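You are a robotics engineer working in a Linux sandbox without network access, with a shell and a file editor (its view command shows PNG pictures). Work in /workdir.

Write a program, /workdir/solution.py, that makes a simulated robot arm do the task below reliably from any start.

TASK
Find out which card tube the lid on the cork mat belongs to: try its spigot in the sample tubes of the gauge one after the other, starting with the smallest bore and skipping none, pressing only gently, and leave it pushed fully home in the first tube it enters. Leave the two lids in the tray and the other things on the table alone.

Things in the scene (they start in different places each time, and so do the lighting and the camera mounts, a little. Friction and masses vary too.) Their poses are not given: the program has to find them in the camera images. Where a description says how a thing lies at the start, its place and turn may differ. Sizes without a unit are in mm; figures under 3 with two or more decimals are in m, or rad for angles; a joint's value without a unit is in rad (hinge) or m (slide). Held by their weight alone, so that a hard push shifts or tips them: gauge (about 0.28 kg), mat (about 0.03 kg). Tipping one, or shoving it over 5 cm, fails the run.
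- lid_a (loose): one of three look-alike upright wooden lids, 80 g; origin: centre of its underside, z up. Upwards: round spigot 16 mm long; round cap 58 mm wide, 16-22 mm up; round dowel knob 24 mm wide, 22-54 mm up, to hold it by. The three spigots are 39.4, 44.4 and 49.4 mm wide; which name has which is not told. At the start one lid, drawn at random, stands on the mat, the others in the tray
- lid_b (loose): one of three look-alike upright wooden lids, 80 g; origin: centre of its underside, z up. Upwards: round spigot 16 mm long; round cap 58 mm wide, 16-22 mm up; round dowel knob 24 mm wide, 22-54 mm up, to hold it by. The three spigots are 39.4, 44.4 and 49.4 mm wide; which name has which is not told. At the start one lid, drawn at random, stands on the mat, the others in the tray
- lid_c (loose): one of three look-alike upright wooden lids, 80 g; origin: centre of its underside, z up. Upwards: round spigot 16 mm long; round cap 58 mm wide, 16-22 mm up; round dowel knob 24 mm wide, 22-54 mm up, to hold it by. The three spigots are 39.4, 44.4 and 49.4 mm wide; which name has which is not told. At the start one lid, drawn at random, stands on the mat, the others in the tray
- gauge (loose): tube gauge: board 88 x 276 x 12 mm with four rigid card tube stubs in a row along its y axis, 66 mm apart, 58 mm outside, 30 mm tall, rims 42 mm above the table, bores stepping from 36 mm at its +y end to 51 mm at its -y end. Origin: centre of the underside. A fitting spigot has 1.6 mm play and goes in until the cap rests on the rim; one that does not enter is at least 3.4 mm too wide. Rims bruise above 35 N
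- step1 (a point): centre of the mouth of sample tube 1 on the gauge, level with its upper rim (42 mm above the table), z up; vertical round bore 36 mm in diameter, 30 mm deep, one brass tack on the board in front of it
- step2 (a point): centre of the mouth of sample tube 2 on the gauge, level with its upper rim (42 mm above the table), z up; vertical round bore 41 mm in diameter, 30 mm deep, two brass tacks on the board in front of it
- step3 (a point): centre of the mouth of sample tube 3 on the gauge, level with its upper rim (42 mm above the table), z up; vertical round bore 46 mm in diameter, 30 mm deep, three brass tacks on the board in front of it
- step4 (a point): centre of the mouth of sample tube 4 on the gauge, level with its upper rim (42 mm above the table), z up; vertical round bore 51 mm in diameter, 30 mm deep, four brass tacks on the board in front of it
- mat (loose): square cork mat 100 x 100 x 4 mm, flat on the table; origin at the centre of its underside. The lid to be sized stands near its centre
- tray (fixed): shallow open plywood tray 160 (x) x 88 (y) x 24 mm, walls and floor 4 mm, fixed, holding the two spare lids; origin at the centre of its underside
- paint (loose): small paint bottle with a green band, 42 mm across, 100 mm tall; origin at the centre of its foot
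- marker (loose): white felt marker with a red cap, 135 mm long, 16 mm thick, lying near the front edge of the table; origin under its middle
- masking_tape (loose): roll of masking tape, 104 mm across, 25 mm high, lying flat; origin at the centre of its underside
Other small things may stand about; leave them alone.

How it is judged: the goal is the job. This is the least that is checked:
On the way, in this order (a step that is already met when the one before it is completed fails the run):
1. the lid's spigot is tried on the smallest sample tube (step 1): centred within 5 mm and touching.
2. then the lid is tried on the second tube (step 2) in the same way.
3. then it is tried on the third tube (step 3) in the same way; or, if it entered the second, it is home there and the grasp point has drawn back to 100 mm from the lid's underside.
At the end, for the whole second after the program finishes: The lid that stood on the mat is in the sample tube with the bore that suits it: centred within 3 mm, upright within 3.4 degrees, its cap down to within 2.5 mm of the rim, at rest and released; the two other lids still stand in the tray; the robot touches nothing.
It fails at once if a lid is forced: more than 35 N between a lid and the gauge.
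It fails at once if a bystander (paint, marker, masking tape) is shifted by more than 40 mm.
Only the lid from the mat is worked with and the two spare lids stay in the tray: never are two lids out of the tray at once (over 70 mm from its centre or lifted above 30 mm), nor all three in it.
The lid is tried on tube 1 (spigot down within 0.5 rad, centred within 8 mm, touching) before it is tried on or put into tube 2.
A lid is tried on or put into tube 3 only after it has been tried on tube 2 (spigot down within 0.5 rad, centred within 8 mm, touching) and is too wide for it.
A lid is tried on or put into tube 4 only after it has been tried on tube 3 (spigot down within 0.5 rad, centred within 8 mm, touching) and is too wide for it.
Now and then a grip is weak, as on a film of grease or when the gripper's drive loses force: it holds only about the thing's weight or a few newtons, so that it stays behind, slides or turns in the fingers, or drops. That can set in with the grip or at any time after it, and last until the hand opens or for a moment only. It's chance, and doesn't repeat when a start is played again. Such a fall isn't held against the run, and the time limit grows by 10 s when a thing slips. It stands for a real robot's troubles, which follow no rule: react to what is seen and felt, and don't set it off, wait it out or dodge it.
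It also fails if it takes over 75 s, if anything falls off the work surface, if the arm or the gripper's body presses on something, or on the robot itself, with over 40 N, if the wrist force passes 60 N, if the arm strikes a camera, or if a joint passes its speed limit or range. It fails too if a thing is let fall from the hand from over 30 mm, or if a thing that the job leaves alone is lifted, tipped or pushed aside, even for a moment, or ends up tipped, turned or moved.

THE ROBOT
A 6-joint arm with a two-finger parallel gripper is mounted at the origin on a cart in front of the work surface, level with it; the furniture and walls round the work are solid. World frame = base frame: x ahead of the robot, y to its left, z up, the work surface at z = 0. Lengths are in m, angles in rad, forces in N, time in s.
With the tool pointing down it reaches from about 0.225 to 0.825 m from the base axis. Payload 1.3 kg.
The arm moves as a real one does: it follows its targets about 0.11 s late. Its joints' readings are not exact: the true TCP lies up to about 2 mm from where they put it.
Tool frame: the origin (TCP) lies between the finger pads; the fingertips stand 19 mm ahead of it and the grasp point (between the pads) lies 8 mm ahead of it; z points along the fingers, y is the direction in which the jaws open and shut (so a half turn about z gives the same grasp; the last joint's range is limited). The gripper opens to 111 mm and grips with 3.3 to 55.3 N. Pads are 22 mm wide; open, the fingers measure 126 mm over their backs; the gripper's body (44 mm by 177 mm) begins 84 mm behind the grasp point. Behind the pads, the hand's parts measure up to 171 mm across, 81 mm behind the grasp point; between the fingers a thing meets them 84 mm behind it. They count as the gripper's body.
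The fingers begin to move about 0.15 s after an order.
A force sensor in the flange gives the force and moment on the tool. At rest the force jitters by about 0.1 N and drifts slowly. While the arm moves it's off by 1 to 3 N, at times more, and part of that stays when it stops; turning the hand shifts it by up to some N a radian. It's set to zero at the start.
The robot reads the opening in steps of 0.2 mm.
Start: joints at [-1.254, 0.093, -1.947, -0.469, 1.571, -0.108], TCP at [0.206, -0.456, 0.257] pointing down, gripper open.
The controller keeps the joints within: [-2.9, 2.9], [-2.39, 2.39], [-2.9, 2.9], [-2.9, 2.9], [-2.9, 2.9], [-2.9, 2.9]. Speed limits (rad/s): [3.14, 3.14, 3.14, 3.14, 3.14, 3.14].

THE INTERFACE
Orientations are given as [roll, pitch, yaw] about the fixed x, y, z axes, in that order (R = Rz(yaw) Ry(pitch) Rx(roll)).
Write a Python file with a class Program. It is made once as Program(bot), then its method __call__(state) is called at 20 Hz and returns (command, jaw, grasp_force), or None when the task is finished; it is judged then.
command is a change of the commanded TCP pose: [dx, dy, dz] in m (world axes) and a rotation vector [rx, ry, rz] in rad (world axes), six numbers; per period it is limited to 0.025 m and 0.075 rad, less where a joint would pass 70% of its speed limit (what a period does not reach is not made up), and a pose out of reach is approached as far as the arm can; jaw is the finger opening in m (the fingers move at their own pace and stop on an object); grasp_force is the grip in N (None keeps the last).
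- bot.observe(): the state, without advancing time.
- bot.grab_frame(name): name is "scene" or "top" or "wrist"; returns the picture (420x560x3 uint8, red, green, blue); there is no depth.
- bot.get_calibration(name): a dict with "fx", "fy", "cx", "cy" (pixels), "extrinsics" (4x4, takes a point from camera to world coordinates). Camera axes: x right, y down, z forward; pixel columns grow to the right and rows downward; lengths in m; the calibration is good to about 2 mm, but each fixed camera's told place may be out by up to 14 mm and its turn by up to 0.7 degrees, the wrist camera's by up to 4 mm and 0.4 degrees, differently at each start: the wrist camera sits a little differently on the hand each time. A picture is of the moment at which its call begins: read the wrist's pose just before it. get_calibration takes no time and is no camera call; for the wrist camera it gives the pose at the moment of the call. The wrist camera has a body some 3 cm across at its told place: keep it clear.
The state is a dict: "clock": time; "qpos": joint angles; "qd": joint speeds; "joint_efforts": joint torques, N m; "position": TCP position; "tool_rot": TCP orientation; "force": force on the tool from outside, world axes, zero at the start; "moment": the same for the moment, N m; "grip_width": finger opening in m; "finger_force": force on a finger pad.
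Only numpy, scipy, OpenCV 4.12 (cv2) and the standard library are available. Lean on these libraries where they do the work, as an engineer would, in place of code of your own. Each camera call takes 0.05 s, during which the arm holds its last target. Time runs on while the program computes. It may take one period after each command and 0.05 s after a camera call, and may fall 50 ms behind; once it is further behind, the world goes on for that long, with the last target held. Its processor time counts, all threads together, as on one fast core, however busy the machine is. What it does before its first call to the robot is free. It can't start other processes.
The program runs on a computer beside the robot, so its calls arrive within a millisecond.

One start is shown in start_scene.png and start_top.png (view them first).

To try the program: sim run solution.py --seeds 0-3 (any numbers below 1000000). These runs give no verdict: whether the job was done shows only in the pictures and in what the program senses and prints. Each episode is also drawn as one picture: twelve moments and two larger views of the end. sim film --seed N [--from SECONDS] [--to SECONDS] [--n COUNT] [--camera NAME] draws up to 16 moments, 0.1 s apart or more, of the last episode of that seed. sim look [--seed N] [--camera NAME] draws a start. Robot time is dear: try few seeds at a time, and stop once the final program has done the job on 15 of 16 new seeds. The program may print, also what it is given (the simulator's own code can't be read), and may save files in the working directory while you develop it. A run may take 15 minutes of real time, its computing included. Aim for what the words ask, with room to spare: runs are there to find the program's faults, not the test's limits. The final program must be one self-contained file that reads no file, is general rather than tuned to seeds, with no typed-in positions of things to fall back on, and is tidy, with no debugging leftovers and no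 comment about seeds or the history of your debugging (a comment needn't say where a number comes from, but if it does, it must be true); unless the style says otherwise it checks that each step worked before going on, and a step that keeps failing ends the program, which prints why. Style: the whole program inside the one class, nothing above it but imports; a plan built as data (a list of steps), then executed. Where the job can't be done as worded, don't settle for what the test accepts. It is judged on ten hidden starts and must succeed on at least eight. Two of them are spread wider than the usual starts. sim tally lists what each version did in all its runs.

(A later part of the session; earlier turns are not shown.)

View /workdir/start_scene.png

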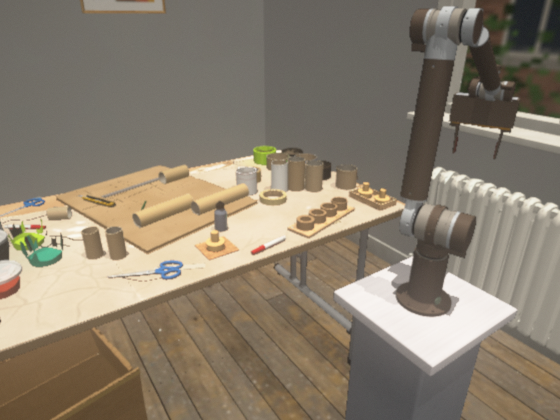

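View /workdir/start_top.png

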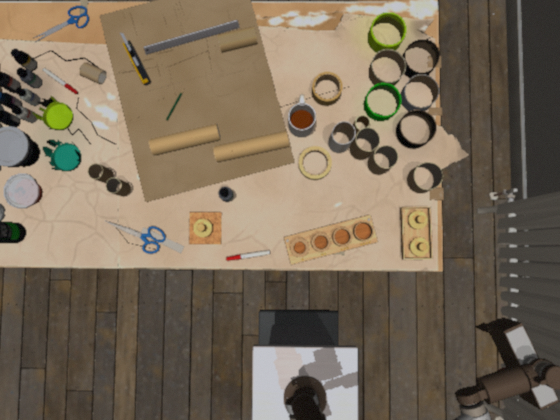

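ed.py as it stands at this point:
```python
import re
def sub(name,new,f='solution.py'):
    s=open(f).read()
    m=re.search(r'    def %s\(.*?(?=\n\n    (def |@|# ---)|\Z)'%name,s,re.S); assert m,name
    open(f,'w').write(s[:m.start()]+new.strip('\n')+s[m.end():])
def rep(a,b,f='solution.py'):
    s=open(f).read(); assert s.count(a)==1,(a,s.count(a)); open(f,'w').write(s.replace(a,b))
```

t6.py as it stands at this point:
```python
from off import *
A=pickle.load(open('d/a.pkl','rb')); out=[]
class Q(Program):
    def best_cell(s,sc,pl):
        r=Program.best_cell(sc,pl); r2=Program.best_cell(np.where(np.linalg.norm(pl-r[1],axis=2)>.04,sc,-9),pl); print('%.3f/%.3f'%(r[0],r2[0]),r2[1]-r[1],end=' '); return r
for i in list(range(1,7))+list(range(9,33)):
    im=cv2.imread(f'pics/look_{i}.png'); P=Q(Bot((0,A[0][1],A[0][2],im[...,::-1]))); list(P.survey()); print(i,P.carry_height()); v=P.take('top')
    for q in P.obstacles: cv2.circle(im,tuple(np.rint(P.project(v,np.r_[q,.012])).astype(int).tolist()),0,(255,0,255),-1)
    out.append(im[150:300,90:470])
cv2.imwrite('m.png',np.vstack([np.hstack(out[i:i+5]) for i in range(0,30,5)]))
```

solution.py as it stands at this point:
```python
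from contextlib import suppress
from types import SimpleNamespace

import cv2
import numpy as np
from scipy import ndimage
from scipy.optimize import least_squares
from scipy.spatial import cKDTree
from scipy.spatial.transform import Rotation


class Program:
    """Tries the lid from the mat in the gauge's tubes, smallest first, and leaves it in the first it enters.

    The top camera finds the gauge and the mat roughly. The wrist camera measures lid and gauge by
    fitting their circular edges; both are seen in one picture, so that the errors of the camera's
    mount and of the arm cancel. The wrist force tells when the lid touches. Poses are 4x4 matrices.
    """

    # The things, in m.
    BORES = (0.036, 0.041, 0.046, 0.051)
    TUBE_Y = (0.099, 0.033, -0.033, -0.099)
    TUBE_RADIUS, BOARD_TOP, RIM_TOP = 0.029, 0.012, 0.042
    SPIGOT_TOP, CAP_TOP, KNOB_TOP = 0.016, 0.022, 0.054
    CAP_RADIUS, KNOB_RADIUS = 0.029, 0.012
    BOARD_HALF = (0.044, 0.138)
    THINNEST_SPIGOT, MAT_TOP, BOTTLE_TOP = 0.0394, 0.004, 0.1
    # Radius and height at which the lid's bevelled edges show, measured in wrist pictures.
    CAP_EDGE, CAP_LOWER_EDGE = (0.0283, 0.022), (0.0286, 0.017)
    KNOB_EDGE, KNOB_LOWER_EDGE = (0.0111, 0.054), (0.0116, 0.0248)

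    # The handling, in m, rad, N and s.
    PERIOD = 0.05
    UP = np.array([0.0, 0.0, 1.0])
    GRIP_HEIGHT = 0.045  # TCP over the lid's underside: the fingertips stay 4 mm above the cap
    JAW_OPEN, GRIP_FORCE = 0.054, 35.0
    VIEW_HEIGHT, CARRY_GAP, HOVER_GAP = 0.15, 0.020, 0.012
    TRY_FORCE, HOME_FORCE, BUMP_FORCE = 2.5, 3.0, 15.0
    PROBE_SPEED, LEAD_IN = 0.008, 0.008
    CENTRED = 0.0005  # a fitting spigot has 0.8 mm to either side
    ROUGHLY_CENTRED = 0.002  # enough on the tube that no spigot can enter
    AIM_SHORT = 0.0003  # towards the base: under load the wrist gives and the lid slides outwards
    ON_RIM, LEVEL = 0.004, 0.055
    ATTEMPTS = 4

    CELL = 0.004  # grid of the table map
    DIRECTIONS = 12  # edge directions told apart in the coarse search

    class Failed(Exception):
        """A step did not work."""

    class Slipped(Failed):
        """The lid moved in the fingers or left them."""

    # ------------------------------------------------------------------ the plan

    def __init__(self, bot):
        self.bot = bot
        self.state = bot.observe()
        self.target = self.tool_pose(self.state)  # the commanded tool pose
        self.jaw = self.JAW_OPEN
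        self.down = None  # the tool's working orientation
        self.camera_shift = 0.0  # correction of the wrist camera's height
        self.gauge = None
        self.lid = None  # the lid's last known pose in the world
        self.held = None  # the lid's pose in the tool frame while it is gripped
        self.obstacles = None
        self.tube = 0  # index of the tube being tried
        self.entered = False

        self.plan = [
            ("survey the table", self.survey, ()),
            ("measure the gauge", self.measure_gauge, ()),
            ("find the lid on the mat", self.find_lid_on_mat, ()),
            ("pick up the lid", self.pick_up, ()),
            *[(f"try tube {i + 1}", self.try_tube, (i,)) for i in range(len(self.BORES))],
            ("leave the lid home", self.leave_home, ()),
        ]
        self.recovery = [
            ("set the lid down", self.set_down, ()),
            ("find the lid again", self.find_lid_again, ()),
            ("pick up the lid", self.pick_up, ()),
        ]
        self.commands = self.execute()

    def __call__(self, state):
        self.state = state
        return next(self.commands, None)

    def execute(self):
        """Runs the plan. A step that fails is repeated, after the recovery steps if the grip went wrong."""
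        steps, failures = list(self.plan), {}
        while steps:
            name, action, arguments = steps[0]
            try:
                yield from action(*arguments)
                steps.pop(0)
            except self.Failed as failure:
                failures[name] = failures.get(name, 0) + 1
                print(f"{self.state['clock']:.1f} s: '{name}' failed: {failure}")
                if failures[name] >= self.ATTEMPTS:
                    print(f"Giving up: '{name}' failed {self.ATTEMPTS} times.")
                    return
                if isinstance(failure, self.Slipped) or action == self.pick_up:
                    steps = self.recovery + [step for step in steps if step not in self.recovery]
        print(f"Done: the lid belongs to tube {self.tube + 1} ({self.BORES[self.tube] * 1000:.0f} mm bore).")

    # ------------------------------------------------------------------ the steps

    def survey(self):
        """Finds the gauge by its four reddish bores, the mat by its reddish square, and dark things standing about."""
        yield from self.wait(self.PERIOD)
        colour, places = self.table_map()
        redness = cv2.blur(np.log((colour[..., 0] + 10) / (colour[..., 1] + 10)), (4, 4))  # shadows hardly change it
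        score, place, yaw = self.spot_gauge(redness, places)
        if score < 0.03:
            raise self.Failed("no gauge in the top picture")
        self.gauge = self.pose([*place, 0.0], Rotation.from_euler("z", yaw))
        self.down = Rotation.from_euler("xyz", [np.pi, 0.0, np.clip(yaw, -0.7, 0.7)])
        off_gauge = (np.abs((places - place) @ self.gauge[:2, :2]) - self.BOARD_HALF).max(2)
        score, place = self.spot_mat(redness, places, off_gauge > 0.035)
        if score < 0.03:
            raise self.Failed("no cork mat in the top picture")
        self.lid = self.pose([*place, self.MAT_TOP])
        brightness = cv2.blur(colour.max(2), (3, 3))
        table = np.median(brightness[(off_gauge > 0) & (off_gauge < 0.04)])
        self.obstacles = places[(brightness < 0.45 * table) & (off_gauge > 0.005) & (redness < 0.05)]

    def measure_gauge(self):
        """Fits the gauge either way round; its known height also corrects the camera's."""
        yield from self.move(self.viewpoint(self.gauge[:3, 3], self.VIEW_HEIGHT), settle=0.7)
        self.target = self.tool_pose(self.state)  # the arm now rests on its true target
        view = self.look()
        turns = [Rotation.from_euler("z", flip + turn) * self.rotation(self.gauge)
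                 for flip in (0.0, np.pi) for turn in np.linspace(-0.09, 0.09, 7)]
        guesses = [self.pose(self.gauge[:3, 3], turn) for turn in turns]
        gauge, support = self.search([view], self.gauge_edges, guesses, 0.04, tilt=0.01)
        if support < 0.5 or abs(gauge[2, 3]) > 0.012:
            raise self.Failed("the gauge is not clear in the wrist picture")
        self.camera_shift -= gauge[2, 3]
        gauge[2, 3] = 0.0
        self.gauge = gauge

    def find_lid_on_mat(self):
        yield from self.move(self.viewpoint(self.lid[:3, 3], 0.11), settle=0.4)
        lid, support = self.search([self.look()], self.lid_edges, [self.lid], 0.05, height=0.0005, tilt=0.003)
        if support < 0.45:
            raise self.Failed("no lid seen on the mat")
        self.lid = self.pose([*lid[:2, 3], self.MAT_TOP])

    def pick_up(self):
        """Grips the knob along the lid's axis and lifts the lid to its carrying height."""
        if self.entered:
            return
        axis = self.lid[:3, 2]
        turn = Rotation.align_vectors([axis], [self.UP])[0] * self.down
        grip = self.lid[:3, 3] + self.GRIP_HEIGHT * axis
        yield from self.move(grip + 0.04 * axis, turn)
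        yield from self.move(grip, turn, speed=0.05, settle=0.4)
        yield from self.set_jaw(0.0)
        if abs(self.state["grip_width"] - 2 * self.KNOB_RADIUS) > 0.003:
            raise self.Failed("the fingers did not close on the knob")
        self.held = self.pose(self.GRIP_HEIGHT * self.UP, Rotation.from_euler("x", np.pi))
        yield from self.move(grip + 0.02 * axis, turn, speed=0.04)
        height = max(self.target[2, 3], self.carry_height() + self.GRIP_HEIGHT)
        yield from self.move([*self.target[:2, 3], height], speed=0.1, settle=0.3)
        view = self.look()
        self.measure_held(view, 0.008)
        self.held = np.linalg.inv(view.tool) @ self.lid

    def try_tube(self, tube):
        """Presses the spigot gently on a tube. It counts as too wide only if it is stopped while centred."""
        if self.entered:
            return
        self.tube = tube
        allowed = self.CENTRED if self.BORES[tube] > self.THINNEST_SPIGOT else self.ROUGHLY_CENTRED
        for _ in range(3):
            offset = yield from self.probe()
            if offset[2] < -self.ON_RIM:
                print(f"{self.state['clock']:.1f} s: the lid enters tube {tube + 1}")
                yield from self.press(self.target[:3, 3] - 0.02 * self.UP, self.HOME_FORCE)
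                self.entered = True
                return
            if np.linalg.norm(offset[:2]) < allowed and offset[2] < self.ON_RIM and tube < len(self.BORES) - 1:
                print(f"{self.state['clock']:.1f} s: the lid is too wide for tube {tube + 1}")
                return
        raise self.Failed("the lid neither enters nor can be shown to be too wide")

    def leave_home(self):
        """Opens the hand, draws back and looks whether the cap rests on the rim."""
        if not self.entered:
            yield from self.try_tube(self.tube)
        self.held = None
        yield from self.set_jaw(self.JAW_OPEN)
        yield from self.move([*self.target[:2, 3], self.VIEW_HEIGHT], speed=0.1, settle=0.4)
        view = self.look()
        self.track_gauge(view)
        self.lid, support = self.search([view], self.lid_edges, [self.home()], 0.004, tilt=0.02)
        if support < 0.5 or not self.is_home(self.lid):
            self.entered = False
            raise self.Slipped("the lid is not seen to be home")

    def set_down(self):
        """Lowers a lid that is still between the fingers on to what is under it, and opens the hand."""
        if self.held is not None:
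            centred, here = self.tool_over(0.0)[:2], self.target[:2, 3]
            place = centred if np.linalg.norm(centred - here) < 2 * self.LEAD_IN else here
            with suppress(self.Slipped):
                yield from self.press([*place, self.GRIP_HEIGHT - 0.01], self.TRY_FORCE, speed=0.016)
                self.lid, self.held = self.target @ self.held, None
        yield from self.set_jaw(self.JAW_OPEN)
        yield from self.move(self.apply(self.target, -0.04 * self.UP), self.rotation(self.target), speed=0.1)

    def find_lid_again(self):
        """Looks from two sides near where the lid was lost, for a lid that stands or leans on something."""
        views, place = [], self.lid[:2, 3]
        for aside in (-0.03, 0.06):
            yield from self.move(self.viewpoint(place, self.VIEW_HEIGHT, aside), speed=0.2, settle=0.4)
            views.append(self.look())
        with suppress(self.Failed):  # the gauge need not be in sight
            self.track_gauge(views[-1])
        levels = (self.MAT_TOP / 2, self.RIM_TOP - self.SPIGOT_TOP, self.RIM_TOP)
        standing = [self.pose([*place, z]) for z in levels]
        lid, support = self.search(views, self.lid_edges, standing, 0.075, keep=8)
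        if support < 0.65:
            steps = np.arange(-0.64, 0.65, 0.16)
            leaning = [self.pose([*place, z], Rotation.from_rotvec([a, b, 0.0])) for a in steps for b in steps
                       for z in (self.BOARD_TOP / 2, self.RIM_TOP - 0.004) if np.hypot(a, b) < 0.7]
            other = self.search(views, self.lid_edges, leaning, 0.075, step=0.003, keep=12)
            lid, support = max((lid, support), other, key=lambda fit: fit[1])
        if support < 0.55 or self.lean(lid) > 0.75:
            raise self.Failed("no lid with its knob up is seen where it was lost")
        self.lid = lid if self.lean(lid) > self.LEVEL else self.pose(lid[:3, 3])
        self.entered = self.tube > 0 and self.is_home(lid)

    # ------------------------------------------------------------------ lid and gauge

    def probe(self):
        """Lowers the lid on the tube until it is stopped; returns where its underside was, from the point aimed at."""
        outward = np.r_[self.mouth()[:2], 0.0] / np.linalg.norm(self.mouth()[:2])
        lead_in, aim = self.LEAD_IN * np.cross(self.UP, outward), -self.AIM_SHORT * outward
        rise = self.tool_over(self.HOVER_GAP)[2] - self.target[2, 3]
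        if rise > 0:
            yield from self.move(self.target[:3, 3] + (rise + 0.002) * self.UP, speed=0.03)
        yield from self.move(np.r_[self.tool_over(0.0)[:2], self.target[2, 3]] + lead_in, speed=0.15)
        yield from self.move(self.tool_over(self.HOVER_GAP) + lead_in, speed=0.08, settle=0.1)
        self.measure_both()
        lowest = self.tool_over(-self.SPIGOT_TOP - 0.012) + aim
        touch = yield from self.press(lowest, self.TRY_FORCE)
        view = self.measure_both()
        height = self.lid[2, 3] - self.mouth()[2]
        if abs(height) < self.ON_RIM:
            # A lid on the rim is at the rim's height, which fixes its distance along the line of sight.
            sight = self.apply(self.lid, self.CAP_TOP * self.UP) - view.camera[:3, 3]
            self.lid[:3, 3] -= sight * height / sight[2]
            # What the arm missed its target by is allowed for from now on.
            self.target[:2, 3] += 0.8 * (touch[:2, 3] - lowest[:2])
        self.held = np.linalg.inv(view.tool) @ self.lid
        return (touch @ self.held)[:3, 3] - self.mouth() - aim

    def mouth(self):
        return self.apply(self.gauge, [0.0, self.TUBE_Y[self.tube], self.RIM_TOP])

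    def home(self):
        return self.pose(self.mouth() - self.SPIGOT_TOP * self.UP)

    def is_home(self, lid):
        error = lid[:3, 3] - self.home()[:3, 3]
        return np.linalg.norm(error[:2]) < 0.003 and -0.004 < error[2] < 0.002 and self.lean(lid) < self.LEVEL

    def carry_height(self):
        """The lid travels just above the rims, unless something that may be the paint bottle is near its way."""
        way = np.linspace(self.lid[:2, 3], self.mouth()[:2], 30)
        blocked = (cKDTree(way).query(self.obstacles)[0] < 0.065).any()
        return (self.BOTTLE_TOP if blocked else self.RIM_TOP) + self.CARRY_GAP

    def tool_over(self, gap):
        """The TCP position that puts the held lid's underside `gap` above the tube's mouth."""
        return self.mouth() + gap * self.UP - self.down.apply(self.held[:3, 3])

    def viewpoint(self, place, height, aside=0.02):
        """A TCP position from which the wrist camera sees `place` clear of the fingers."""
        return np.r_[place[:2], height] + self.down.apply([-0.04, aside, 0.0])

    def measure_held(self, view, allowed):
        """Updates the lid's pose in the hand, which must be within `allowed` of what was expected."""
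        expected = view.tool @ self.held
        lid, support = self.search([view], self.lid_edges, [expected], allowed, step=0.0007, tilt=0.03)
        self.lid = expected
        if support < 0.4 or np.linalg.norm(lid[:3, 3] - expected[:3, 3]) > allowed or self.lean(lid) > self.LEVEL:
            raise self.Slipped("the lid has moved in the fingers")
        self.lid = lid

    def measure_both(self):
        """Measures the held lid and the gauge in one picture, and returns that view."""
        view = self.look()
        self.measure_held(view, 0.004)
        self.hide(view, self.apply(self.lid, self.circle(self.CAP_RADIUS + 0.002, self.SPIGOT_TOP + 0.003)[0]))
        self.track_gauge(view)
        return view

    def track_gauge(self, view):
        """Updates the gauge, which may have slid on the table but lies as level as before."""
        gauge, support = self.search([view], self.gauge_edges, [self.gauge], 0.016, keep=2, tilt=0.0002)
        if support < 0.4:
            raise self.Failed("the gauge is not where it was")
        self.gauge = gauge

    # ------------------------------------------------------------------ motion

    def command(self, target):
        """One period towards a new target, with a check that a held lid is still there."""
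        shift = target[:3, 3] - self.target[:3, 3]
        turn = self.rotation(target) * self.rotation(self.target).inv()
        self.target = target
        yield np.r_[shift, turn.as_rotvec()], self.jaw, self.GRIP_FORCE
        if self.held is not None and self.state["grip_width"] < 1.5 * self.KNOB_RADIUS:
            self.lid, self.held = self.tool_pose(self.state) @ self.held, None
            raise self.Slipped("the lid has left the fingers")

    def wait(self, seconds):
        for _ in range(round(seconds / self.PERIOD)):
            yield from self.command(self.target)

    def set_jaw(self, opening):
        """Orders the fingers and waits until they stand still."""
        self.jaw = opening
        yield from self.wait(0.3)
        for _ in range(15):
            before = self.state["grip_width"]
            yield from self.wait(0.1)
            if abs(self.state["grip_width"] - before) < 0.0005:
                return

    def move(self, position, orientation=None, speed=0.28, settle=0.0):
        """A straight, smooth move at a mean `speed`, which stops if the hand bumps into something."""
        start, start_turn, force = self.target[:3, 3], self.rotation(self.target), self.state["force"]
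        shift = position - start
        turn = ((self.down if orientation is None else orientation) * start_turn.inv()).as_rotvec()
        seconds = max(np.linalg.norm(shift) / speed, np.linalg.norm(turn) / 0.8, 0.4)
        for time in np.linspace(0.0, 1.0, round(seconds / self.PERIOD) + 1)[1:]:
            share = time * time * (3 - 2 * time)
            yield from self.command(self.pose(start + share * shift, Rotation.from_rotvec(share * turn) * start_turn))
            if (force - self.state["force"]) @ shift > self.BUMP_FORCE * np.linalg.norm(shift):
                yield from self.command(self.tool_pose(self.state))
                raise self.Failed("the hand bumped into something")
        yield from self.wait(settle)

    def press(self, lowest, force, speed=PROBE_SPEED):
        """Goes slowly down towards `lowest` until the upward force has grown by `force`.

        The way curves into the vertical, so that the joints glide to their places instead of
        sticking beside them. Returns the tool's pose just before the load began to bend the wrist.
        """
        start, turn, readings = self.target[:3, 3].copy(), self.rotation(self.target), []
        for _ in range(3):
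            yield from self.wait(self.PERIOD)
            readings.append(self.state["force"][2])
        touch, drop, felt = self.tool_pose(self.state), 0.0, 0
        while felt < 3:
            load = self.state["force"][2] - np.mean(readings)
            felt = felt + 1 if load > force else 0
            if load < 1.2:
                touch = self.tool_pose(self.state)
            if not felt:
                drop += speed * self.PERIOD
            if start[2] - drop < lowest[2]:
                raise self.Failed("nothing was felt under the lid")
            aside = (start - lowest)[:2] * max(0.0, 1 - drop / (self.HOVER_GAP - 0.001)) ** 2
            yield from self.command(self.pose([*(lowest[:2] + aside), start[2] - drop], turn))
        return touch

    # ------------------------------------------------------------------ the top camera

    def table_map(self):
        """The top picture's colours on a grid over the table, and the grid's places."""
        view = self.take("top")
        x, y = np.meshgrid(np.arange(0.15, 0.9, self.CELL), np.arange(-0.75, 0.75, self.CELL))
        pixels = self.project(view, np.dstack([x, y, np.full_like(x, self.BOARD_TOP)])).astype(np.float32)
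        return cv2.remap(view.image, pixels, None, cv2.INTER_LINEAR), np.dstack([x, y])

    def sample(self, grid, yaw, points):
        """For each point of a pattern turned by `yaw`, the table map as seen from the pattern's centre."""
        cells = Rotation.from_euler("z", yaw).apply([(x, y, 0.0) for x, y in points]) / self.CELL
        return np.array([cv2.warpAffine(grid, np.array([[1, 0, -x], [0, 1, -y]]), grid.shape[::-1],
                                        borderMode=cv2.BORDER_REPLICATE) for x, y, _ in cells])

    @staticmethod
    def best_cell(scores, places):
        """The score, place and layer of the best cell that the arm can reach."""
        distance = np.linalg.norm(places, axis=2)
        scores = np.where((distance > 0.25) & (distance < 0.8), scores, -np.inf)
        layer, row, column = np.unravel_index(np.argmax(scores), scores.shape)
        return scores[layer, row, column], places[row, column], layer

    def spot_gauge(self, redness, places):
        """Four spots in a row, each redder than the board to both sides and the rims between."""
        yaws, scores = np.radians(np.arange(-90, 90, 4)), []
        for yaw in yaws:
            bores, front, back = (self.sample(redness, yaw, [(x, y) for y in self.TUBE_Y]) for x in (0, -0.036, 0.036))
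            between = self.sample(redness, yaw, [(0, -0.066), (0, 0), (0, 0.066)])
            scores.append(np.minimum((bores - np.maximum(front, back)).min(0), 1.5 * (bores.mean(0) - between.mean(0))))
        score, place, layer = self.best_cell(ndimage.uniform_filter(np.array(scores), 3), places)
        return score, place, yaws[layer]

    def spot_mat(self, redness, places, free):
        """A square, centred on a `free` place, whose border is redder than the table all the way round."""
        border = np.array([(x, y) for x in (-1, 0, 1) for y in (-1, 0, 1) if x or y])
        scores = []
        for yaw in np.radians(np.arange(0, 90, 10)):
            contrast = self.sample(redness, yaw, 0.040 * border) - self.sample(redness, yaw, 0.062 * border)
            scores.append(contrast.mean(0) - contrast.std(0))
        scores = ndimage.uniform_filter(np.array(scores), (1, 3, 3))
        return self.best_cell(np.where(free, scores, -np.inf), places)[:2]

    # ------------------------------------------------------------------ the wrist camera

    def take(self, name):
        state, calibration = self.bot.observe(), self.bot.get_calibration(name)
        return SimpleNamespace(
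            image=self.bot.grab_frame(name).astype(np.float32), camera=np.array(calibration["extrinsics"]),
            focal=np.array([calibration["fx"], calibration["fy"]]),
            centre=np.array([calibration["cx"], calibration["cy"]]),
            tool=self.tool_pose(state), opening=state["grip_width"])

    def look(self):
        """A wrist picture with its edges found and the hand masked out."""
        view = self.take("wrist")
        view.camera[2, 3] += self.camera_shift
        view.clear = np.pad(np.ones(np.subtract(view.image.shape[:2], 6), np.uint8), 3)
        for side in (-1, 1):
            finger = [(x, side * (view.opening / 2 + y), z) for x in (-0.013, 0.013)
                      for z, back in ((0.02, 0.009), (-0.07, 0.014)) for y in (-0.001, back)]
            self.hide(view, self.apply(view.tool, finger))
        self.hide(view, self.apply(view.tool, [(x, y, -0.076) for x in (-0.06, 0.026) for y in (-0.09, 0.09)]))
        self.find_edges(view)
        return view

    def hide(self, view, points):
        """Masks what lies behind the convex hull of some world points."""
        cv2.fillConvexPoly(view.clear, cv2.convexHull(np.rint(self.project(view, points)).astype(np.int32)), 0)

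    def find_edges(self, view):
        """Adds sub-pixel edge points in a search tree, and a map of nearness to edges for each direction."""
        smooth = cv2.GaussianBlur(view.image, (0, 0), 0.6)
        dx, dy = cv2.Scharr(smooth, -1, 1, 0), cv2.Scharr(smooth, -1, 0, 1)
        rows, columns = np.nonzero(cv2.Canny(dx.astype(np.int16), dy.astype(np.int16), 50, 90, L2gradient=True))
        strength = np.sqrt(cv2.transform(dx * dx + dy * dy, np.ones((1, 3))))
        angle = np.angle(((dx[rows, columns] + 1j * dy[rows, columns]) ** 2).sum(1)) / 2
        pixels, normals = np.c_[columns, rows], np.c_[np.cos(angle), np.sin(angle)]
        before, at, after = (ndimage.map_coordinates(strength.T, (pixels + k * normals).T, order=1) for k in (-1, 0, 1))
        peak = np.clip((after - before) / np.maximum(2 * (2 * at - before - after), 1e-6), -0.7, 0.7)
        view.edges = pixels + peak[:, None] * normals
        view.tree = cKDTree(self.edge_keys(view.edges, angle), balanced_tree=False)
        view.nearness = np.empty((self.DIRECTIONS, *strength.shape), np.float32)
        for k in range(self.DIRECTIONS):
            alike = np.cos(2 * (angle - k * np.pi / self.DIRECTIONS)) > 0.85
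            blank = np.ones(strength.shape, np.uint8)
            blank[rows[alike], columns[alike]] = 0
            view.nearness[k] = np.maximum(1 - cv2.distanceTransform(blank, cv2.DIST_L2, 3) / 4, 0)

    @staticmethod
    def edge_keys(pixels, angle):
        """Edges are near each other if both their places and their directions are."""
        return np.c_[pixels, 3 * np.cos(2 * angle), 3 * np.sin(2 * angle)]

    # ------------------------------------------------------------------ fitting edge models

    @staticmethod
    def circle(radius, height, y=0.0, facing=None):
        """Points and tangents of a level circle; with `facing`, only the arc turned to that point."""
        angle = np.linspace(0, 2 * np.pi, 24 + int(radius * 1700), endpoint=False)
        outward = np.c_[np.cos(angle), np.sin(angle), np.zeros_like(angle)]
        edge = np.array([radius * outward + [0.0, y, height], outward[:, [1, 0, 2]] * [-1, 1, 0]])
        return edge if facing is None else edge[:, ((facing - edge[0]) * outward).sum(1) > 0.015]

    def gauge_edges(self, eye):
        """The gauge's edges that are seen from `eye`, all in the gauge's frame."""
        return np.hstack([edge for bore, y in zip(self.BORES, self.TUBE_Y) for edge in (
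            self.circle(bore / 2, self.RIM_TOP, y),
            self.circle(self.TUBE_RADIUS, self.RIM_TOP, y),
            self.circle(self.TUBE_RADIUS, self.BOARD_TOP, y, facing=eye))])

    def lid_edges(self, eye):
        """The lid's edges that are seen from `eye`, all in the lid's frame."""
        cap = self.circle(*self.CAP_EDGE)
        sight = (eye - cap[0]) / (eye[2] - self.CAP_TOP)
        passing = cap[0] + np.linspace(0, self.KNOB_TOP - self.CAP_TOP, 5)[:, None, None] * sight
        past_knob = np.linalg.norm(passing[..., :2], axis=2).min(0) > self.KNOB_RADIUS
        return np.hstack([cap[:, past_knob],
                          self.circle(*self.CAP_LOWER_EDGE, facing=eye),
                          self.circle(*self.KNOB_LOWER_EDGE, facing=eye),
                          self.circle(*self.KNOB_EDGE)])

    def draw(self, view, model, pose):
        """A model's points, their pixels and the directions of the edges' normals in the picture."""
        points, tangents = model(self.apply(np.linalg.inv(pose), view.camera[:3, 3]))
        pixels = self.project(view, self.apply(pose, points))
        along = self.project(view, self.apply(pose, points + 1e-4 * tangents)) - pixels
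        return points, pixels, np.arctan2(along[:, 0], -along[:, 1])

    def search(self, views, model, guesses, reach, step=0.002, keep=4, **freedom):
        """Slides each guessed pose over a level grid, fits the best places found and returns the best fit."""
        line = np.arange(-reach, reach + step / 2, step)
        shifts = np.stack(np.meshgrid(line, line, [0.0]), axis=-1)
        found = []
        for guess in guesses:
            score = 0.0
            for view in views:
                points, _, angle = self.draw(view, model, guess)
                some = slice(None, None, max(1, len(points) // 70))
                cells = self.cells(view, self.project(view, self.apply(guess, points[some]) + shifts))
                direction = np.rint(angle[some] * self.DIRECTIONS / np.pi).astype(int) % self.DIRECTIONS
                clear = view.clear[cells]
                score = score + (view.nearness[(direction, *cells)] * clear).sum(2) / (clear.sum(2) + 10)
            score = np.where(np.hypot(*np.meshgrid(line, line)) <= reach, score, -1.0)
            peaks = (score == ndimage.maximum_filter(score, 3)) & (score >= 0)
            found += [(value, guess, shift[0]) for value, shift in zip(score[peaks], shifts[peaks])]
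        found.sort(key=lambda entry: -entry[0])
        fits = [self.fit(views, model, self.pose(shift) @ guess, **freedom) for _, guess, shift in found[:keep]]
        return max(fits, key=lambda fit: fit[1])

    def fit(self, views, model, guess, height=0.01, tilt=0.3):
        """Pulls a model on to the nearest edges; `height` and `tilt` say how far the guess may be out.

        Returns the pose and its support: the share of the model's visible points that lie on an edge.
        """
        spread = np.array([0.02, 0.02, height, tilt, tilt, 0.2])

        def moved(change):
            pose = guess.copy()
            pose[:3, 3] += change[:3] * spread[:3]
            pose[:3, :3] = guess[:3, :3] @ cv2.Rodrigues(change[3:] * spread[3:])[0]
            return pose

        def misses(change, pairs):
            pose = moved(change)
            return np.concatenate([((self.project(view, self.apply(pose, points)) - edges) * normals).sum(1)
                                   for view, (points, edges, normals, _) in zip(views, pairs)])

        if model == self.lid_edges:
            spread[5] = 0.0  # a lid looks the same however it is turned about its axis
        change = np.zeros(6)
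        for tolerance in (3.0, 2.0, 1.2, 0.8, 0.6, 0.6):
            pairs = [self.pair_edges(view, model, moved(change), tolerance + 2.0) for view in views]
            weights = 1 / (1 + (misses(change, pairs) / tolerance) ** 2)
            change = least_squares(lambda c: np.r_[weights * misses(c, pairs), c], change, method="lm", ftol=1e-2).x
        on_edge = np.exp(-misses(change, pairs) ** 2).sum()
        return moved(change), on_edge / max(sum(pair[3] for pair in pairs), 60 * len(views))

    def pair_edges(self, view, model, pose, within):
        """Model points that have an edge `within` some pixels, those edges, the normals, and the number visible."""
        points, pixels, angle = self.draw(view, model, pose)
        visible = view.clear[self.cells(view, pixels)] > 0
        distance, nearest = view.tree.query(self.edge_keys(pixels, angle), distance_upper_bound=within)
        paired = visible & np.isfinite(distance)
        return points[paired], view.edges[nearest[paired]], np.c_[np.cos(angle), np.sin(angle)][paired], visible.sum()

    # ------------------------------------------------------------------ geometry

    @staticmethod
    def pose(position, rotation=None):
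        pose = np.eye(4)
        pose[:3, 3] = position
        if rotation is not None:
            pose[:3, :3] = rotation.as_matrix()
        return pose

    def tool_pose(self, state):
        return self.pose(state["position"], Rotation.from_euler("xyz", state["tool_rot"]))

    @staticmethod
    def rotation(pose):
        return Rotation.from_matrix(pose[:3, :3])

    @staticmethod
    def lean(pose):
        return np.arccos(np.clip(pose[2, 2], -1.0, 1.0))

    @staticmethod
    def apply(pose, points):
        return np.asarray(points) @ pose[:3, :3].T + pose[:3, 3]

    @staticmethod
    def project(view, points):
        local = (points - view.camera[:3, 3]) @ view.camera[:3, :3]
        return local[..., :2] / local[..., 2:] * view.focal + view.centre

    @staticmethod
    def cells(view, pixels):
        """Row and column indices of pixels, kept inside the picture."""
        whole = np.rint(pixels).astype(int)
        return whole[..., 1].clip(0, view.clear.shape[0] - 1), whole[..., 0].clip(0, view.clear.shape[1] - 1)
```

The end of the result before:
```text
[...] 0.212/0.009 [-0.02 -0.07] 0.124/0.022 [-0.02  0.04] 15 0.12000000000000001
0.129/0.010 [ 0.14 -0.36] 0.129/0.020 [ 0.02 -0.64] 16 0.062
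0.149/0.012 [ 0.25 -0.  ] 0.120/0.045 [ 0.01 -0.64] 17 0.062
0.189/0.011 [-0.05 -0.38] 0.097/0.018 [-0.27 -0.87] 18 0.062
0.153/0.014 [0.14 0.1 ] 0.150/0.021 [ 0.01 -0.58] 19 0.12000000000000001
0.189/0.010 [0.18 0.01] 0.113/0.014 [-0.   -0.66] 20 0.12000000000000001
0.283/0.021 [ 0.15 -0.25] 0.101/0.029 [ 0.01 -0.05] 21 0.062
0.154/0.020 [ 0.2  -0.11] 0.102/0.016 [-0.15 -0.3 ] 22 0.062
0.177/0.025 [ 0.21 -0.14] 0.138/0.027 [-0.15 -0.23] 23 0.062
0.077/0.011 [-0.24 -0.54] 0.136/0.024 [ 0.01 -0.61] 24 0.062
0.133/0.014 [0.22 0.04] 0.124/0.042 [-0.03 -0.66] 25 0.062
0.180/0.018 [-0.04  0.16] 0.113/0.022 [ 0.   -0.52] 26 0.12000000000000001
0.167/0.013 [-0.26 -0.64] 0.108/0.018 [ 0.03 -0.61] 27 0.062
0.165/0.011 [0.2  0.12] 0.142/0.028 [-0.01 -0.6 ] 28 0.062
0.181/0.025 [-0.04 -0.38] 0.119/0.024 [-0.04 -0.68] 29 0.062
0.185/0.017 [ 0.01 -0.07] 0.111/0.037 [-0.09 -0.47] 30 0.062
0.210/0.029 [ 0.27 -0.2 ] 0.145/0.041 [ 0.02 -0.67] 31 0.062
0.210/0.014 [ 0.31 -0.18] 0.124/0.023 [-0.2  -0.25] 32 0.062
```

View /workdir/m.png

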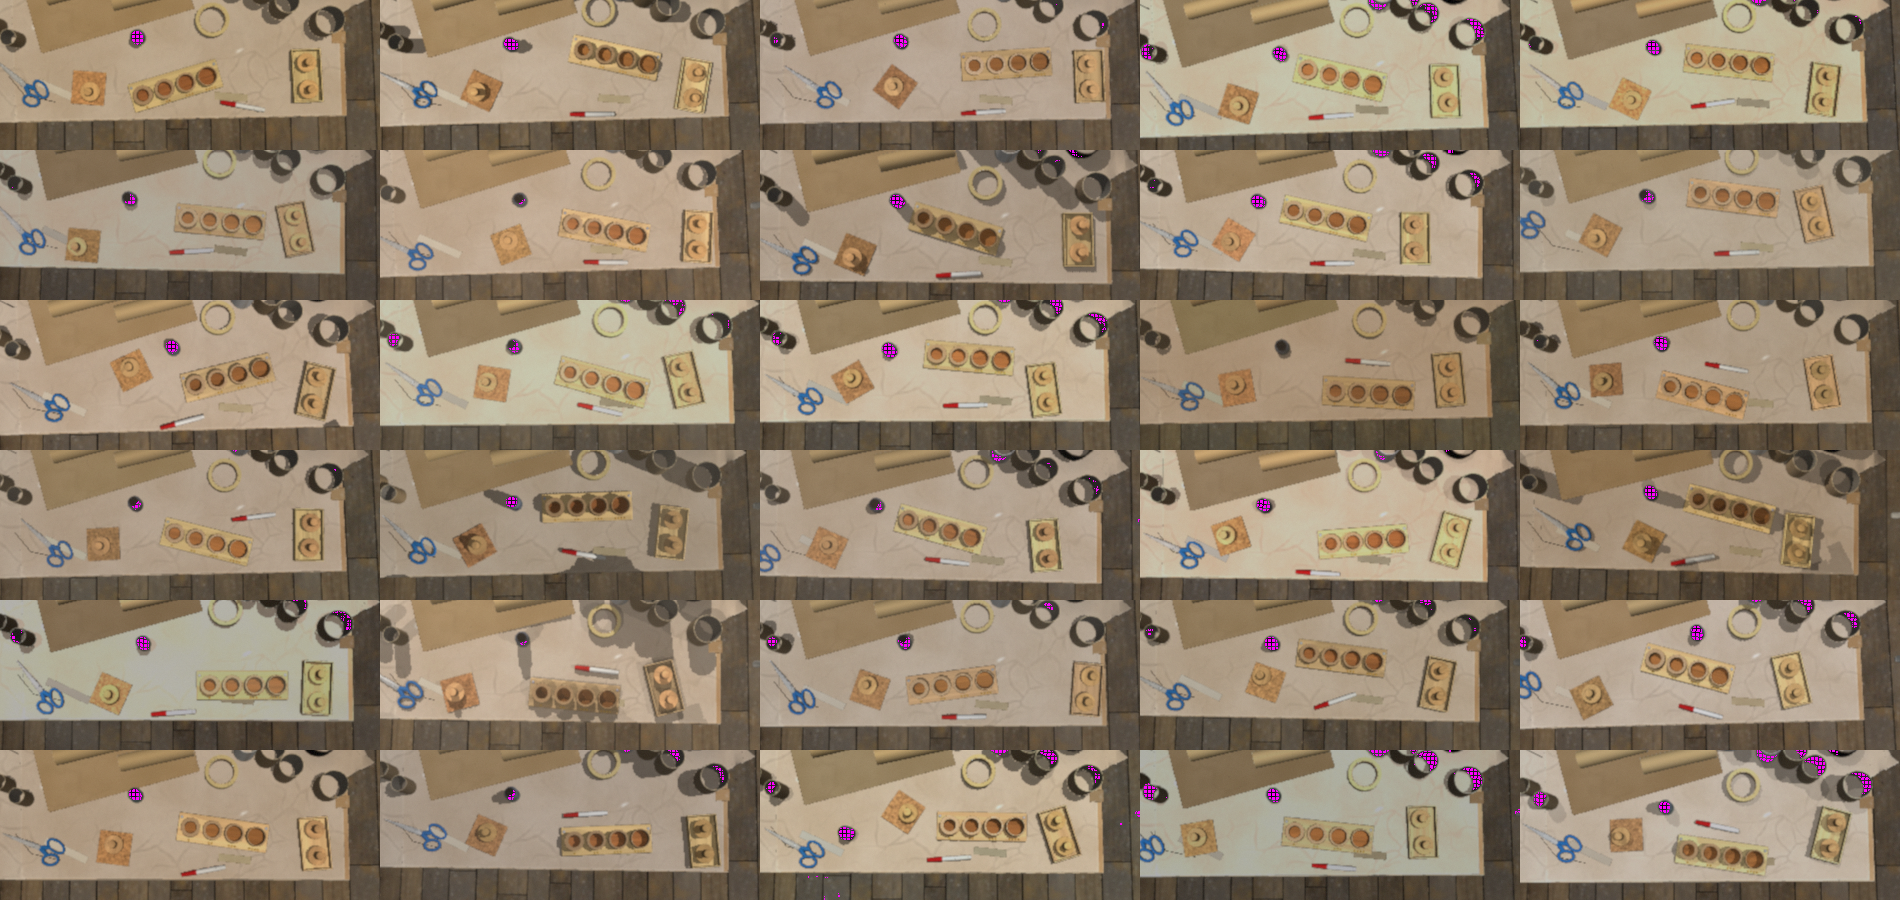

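```bash
cd /workdir; python3 - <<'E'
from ed import *
rep('''        brightness = cv2.blur(colour.max(2), (3, 3))
        table = np.median(brightness[(off_gauge > 0) & (off_gauge < 0.04)])
        self.obstacles = places[(brightness < 0.45 * table) & (off_gauge > 0.005) & (redness < 0.05)]
''','''        table = np.median(colour[(off_gauge > 0) & (off_gauge < 0.06)], axis=0)
        red, _, blue = cv2.split(cv2.blur(colour, (3, 3)) / table)
        self.obstacles = places[(red < 0.55) & (blue < 0.7) & (blue > 1.1 * red)]  # dark, and bluer than a shadow
''')
rep('''        self.camera_shift -= gauge[2, 3]
''','''        top_camera_error = self.gauge[:2, 3] - gauge[:2, 3]
        self.lid[:2, 3] -= top_camera_error
        self.obstacles -= top_camera_error
        self.camera_shift -= gauge[2, 3]
''')
rep("its known height also corrects the camera's.","the result also corrects what the two cameras were told.")
rep("[0] < 0.065","[0] < 0.055")
E
python3 t6.py | awk '{printf $NF" "}'
cat > inj.txt <<'E'

_B2=Program
class Program(_B2):
    n=None
    def __call__(s,st):
        r=super().__call__(st)
        if s.n is None and s.held is not None:
            o=(s.tool_pose(st)@s.held)[:3,3]-s.mouth(); d=np.linalg.norm(o[:2])
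            if COND: s.n=TICKS; print('INJECT',st['clock'],o*1e3)
        if r and s.n: s.n-=1; return r[0],JAW,r[2]
        return r
E
t(){ cat solution.py harness.txt inj.txt | sed "s/COND:/$2:/;s/TICKS/$3/;s/,JAW,/,$4,/" > inj$1.py; sim run inj$1.py --seeds $1; }
t 40 True 20 0.03; t 41 "s.tube==1 and d<0.045" 6 0.03; t 42 "s.tube==1 and d<0.01" 1 0.026;  t 43 "0.05<d<0.15 and abs(st['qd'][0])>.1" 6 0.03
```

View /workdir/m.png

```text
0.062 0.062 0.062 0.12000000000000001 0.062 0.062 0.062 0.062 0.12000000000000001 0.12000000000000001 0.062 0.062 0.12000000000000001 0.062 0.062 0.062 0.12000000000000001 0.12000000000000001 0.062 0.062 0.062 0.062 0.062 0.062 0.062 0.062 0.062 0.062 0.062 0.062 seed 40: ran (29.36 s, 0.96 s of it while the program computed)
  peaks (forces smoothed over 0.04 s; joint_speed as a share of its limit): {'wrist_N': 10.31, 'joint_speed': 0.3}
  printed:
    id 818116
      2.9 gauge_edges [568.98 -29.11  -3.03][ 0.12 -0.09] 0.85
      4.7 lid_edges [456.24 253.77   3.74][-0.01 -0.01] 0.81
    INJECT 6.875 [-138.23  185.8   -37.91]
    8.2 s: 'pick up the lid' failed: the lid has left the fingers
      11.1 gauge_edges [568.98 -45.11   0.  ][ 0.12 -0.09] 0.00
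      11.1 lid_edges [456.2  254.98   3.22][ 0.42 -0.23] 0.80
      20.0 T 1 [-0.34 -0.79  0.08] err [ 0.21 -0.73] held [-0.   -2.34 45.08][0.82 0.03] [44.6, 44.4] mouth [594.6   65.46  41.35] [0.65, 0.8]
    20.0 s: the lid is too wide for tube 1
      25.5 T 2 [ -0.34  -0.59 -15.77] err [-0.17 -0.25] held [ 0.08 -2.05 44.67][ 0.9  -0.25] [44.6, 44.7] mouth [577.87   2.07  41.89] [0.66, 0.8]
    25.5 s: the lid enters tube 2
      28.0 gauge_edges [570.3  -28.98  -0.45][ 0.12 -0.09] 0.73
      28.0 lid_edges [577.9    3.25  24.87][ 0.51 -0.72] 0.75
    Done: the lid belongs to tube 2 (41 mm bore).
seed 40 drawn, picture: /workdir/pics/film_14_40.png
1 run
seed 41: ran (39.88 s, 0.92 s of it while the program computed)
  peaks (forces smoothed over 0.04 s; joint_speed as a share of its limit): {'wrist_N': 10.07, 'joint_speed': 0.34}
  printed:
    id 979044
      3.3 gauge_edges [526.97 105.79   2.47][0.43 0.16] 0.87
      4.9 lid_edges [516.6  381.89   3.81][-0.01 -0.  ] 0.77
      12.0 T 1 [-0.33 -1.31  0.08] err [ 0.36 -1.01] held [-0.03  0.61 45.11][ 0.75 -0.12] [44.4, 44.5] mouth [508.19 202.45  41.8 ] [0.64, 0.84]
    12.0 s: the lid is too wide for tube 1
    INJECT 12.925 [-5.41 36.11 15.52]
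       held fail [ 4.3   0.09 44.86][1.01 0.06] 0.2874257573340513
    13.5 s: 'try tube 2' failed: the lid has moved in the fingers
      16.7 gauge_edges [527.05 105.85  -0.05][0.43 0.16] 0.71
      16.7 lid_edges [523.84 145.21  43.11][0.62 0.14] 0.71
      23.4 T 2 [-0.33 -0.39  0.02] err [ 0.16 -0.21] held [-0.2   0.47 45.87][ 0.9  -0.04] [45.8, 45.7] mouth [521.1  138.3   42.39] [0.62, 0.81]
      27.0 T 2 [-0.34 -0.22  0.07] err [-0.13 -0.05] held [-0.27  0.44 45.8 ][1.01 0.14] [45.7, 45.6] mouth [521.1  138.34  42.42] [0.62, 0.81]
    27.0 s: the lid is too wide for tube 2
      30.6 T 3 [-0.18 -0.09  0.1 ] err [-0.03 -0.01] held [-0.27  0.46 45.84][0.99 0.02] [45.4, 45.9] mouth [534.08  73.94  42.38] [0.62, 0.83]
    30.6 s: the lid is too wide for tube 3
      36.1 T 4 [  0.1    0.13 -15.73] err [-0.   -0.04] held [ 0.    0.24 45.78][0.71 0.13] [45.1, 45.8] mouth [546.92   9.57  42.29] [0.61, 0.77]
    36.1 s: the lid enters tube 4
      38.5 gauge_edges [527.45 106.33   0.05][0.43 0.16] 0.73
      38.5 lid_edges [547.76   9.48  26.69][0.34 0.7 ] 0.71
    Done: the lid belongs to tube 4 (51 mm bore).
seed 41 drawn, picture: /workdir/pics/film_15_41.png
1 run
seed 42: ran (37.7 s, 1.0 s of it while the program computed)
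  peaks (forces smoothed over 0.04 s; joint_speed as a share of its limit): {'wrist_N': 10.93, 'joint_speed': 0.31}
  printed:
    id 307088
      3.1 gauge_edges [521.6   26.88   0.05][0.29 0.12] 0.88
      5.3 lid_edges [476.3  423.31   3.61][ 0.   -0.03] 0.84
      13.2 T 1 [ 0.18 -0.91  0.07] err [ 0.29 -0.72] held [-0.04 -1.   45.59][-0.01 -0.19] [45.3, 45.3] mouth [509.55 124.15  41.2 ] [0.85, 0.86]
    13.2 s: the lid is too wide for tube 1
    INJECT 14.3 [ 0.28  5.23 14.57]
       held fail [-0.12 -1.83 58.56][0.7  0.38] 0.7659656390309372
    14.8 s: 'try tube 2' failed: the lid has moved in the fingers
      17.9 gauge_edges [521.55  26.73  -0.15][0.29 0.12] 0.72
      17.9 lid_edges [519.92  65.61  43.1 ][-0.3   0.05] 0.79
      24.8 T 2 [-0.23 -0.19  0.1 ] err [-0.17 -0.19] held [-0.6  -1.18 46.4 ][ 0.11 -0.04] [46.7, 46.6] mouth [517.52  59.23  41.85] [0.85, 0.84]
    24.8 s: the lid is too wide for tube 2
      28.4 T 3 [ 0.27 -0.04  0.03] err [ 0.24 -0.06] held [-0.67 -1.26 46.25][0.23 0.08] [46.7, 46.4] mouth [525.48  -5.92  42.01] [0.85, 0.85]
    28.4 s: the lid is too wide for tube 3
      34.0 T 4 [ -0.62  -0.13 -16.69] err [-0.24 -0.03] held [-1.08 -1.25 47.27][0.15 0.25] [46.7, 47.3] mouth [533.47 -71.24  42.17] [0.69, 0.78]
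    34.0 s: the lid enters tube 4
      36.4 gauge_edges [522.    26.94  -0.06][0.29 0.12] 0.73
      36.4 lid_edges [534.44 -71.66  24.41][0.23 0.05] 0.76
    Done: the lid belongs to tube 4 (51 mm bore).
seed 42 drawn, picture: /workdir/pics/film_16_42.png
1 run
seed 43: ran (31.81 s, 0.91 s of it while the program computed)
  peaks (forces smoothed over 0.04 s; joint_speed as a share of its limit): {'wrist_N': 11.19, 'joint_speed': 0.33}
  printed:
    id 081376
      2.9 gauge_edges [490.19  29.49   0.49][0.18 0.12] 0.87
      4.7 lid_edges [511.49 329.26   3.85][-0.01 -0.04] 0.81
    INJECT 8.7417 [ 28.07 142.06  21.66]
    9.3 s: 'try tube 1' failed: the lid has left the fingers
      12.2 gauge_edges [489.67  29.01  -0.19][0.18 0.12] 0.87
      12.2 lid_edges [498.39 201.2    1.29][0.29 0.07] 0.73
      19.2 T 1 [ 0.03 -1.27  0.42] err [ 0.11 -0.78] held [-0.7   0.71 46.64][ 0.26 -0.31] [46.2, 46.8] mouth [469.71 125.88  41.65] [0.7, 0.86]
    19.2 s: the lid is too wide for tube 1
      22.7 T 2 [ 0.17 -0.41  0.12] err [ 0.01 -0.17] held [-0.53  0.73 46.36][ 0.22 -0.37] [46.4, 47.0] mouth [483.16  61.73  41.95] [0.7, 0.85]
    22.7 s: the lid is too wide for tube 2
      28.2 T 3 [ -0.22  -0.14 -15.46] err [ 0.01 -0.04] held [-0.62  0.46 46.19][ 0.42 -0.16] [46.1, 46.2] mouth [496.61  -2.56  42.09] [0.65, 0.86]
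    28.2 s: the lid enters tube 3
      30.5 gauge_edges [490.39  29.64  -0.13][0.18 0.12] 0.78
      30.5 lid_edges [498.37  -2.25  27.3 ][ 0.35 -0.24] 0.71
    Done: the lid belongs to tube 3 (46 mm bore).
seed 43 drawn, picture: /workdir/pics/film_17_43.png
1 run
```

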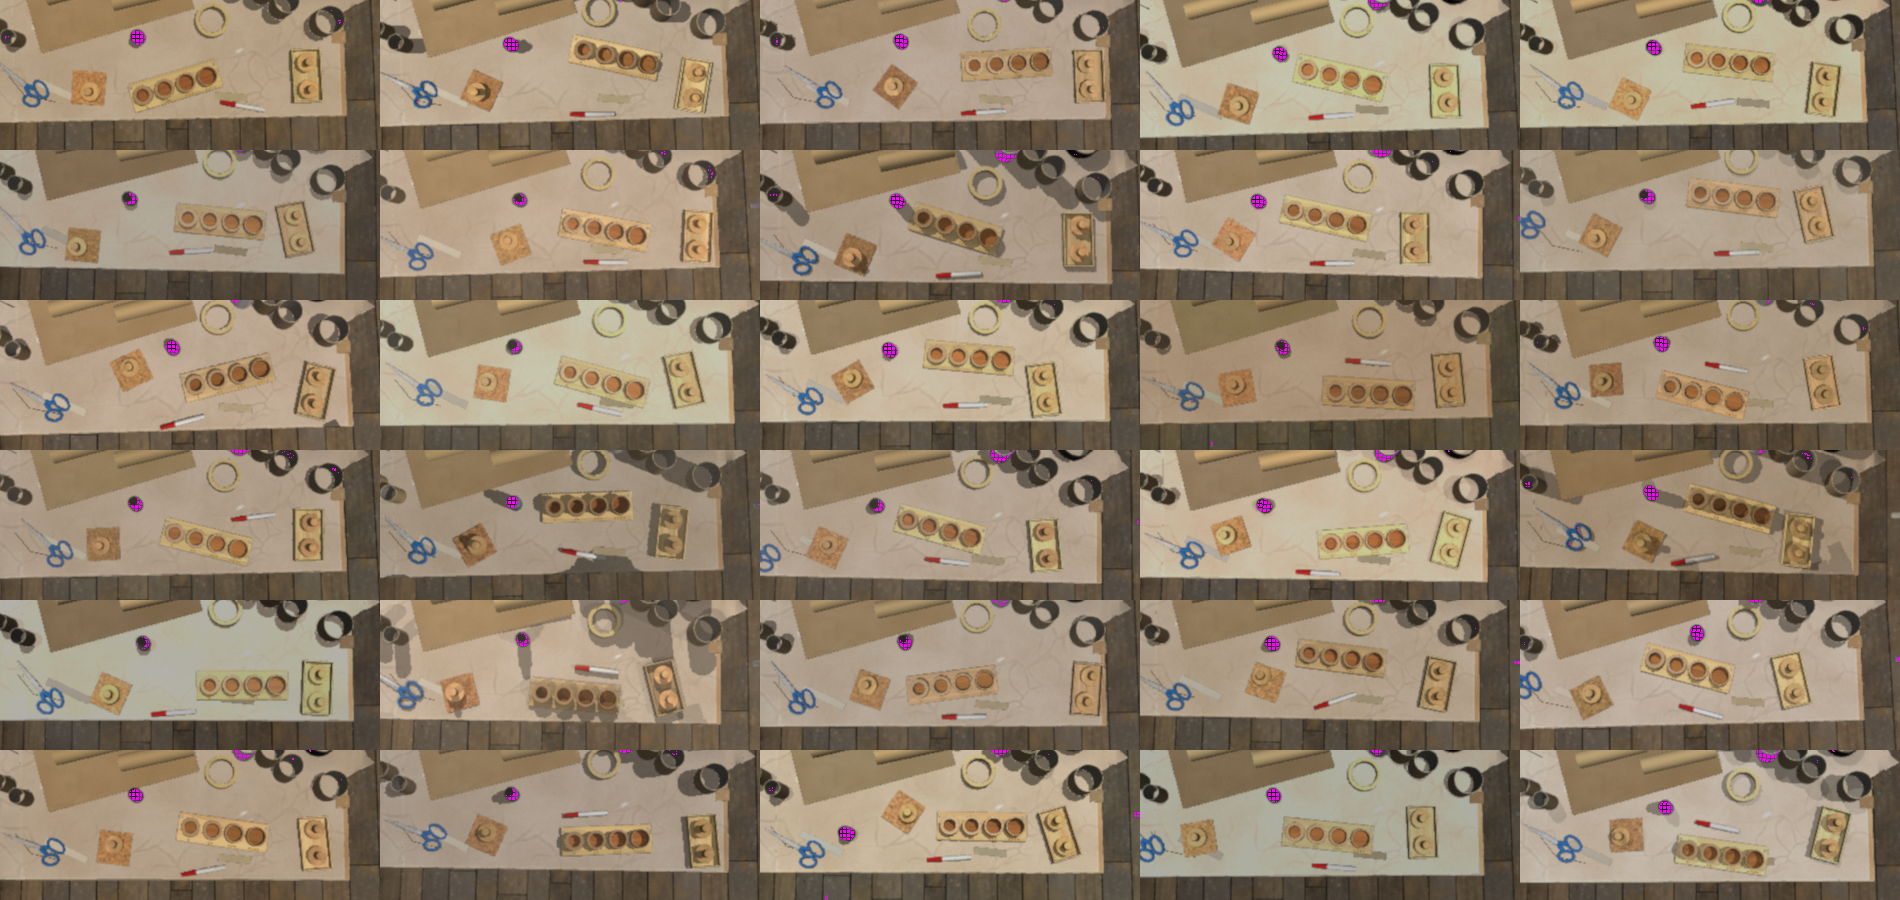

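```bash
cd /workdir; sed -i 's/-0.004 < error\[2\] < 0.002 and/-0.004 < error[2] < 0.0025 and/' solution.py
t(){ cat solution.py harness.txt inj.txt | sed "s/COND:/$2:/;s/TICKS/$3/;s/,JAW,/,$4,/" > inj$1.py; sim run inj$1.py --seeds $1; }
t 40 "s.tube==1 and d<0.06" 22 0.05; t 23 "s.tube==1 and d<0.001" 60 0.026;  t 43 "0.05<d<0.10 and abs(st['qd'][0])>.1" 6 0.03
```

```text
seed 40: ran (21.57 s, 1.02 s of it while the program computed)
  peaks (forces smoothed over 0.04 s; joint_speed as a share of its limit): {'wrist_N': 6.92, 'joint_speed': 0.3}
  printed:
    id 818116
      3.0 gauge_edges [568.99 -29.13  -2.99][ 0.09 -0.06] 0.84
      4.8 lid_edges [456.22 253.78   3.75][-0.01 -0.  ] 0.82
      13.3 T 1 [-0.59 -0.62  0.47] err [-0.01 -0.76] held [-0.69 -2.27 45.82][ 0.89 -0.07] [45.1, 45.1] mouth [594.62  65.52  41.36] [0.65, 0.79]
    13.3 s: the lid is too wide for tube 1
    INJECT 14.1167 [13.85 56.83 13.94]
       held fail [ 1.57  1.27 43.64][ 0.62 -0.54] 0.13689573968112612
    14.8 s: 'try tube 2' failed: the lid has moved in the fingers
      18.5 gauge_edges [570.1  -29.27  -0.35][ 0.09 -0.06] 0.76
      18.5 lid_edges [579.37   2.62  25.97][ 0.25 -0.33] 0.78
      20.2 gauge_edges [570.14 -29.27  -0.34][ 0.09 -0.06] 0.76
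      20.2 lid_edges [579.33   2.67  25.9 ][ 0.08 -0.36] 0.82
    Done: the lid belongs to tube 2 (41 mm bore).
seed 40 drawn, picture: /workdir/pics/film_18_40.png
1 run
seed 23: ran (27.62 s, 1.18 s of it while the program computed)
  peaks (forces smoothed over 0.04 s; joint_speed as a share of its limit): {'wrist_N': 7.48, 'joint_speed': 0.3}
  printed:
    id 689399
      3.0 gauge_edges [571.6  -16.23   2.93][0.34 0.1 ] 0.87
      4.7 lid_edges [458.98 245.12   3.91][ 0.05 -0.01] 0.77
    7.7 s: 'pick up the lid' failed: the lid has left the fingers
      10.6 gauge_edges [571.6  -32.23   0.  ][0.34 0.1 ] 0.00
      10.6 lid_edges [455.76 240.71   3.7 ][0.53 0.09] 0.78
      18.2 T 1 [-0.12 -1.61  0.06] err [ 0.25 -1.09] held [ 0.37  1.12 45.14][ 0.5  -0.33] [44.8, 45.2] mouth [594.4   79.65  41.89] [0.74, 0.82]
    18.2 s: the lid is too wide for tube 1
       held fail [ 0.56  0.7  49.51][0.3  0.05] 0.7198682218174434
    19.7 s: 'try tube 2' failed: the lid has moved in the fingers
    INJECT 20.3917 [-0.1   0.87  6.13]
      24.7 gauge_edges [571.53 -16.33   0.09][0.34 0.1 ] 0.72
      24.7 lid_edges [577.98  15.16  25.7 ][0.94 0.12] 0.73
      26.3 gauge_edges [571.53 -16.32   0.02][0.34 0.1 ] 0.73
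      26.3 lid_edges [578.86  15.78  24.99][ 0.19 -0.4 ] 0.83
    Done: the lid belongs to tube 2 (41 mm bore).
seed 23 drawn, picture: /workdir/pics/film_19_23.png
1 run
seed 43: ran (47.65 s, 1.8 s of it while the program computed)
  peaks (forces smoothed over 0.04 s; joint_speed as a share of its limit): {'wrist_N': 19.89, 'joint_speed': 0.33}
  printed:
    id 081376
      3.0 gauge_edges [490.18  29.49   0.49][0.19 0.13] 0.87
      4.7 lid_edges [511.45 329.34   3.85][-0.03 -0.02] 0.79
    7.6 s: 'pick up the lid' failed: the lid has left the fingers
      10.5 gauge_edges [488.02  27.48  -1.34][0.19 0.13] 0.89
      10.5 lid_edges [510.45 326.91   4.53][-0.35 -0.08] 0.78
    INJECT 15.2083 [17.16 89.5  22.8 ]
       held fail [ 4.4  -1.64 46.41][0.17 0.11] 0.33016789656273937
    16.2 s: 'try tube 1' failed: the lid has moved in the fingers
      19.4 gauge_edges [489.87  29.01  -0.39][0.19 0.13] 0.75
      19.4 lid_edges [476.82 134.36  42.62][-0.3  -0.36] 0.76
       held fail [ 5.13  0.75 51.57][ 0.09 -2.15] 0.43706203492076784
    23.2 s: 'pick up the lid' failed: the lid has moved in the fingers
      27.9 gauge_edges [489.77  29.13  -0.21][0.19 0.13] 0.74
      27.9 lid_edges [468.55 132.43  43.08][0.28 0.05] 0.69
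      34.8 T 1 [-0.22 -0.88  0.36] err [ 0.1 -0.8] held [-0.76  0.57 46.59][ 0.26 -0.15] [46.8, 46.5] mouth [469.69 125.88  41.62] [0.69, 0.86]
    34.8 s: the lid is too wide for tube 1
      38.4 T 2 [ 0.45 -0.21  0.15] err [ 0.04 -0.16] held [-0.29  0.69 46.29][-0.13 -0.31] [46.8, 47.0] mouth [483.15  61.73  41.92] [0.69, 0.85]
    38.4 s: the lid is too wide for tube 2
      43.9 T 3 [ -0.5    0.06 -16.4 ] err [-0.   -0.03] held [-0.72  0.39 46.64][0.19 0.07] [46.4, 46.6] mouth [496.62  -2.56  42.1 ] [0.67, 0.86]
    43.9 s: the lid enters tube 3
      46.2 gauge_edges [490.9   29.62  -0.14][0.19 0.13] 0.75
      46.2 lid_edges [498.45  -2.08  27.52][0.24 0.02] 0.70
    Done: the lid belongs to tube 3 (46 mm bore).
seed 43 drawn, picture: /workdir/pics/film_20_43.png
1 run
```

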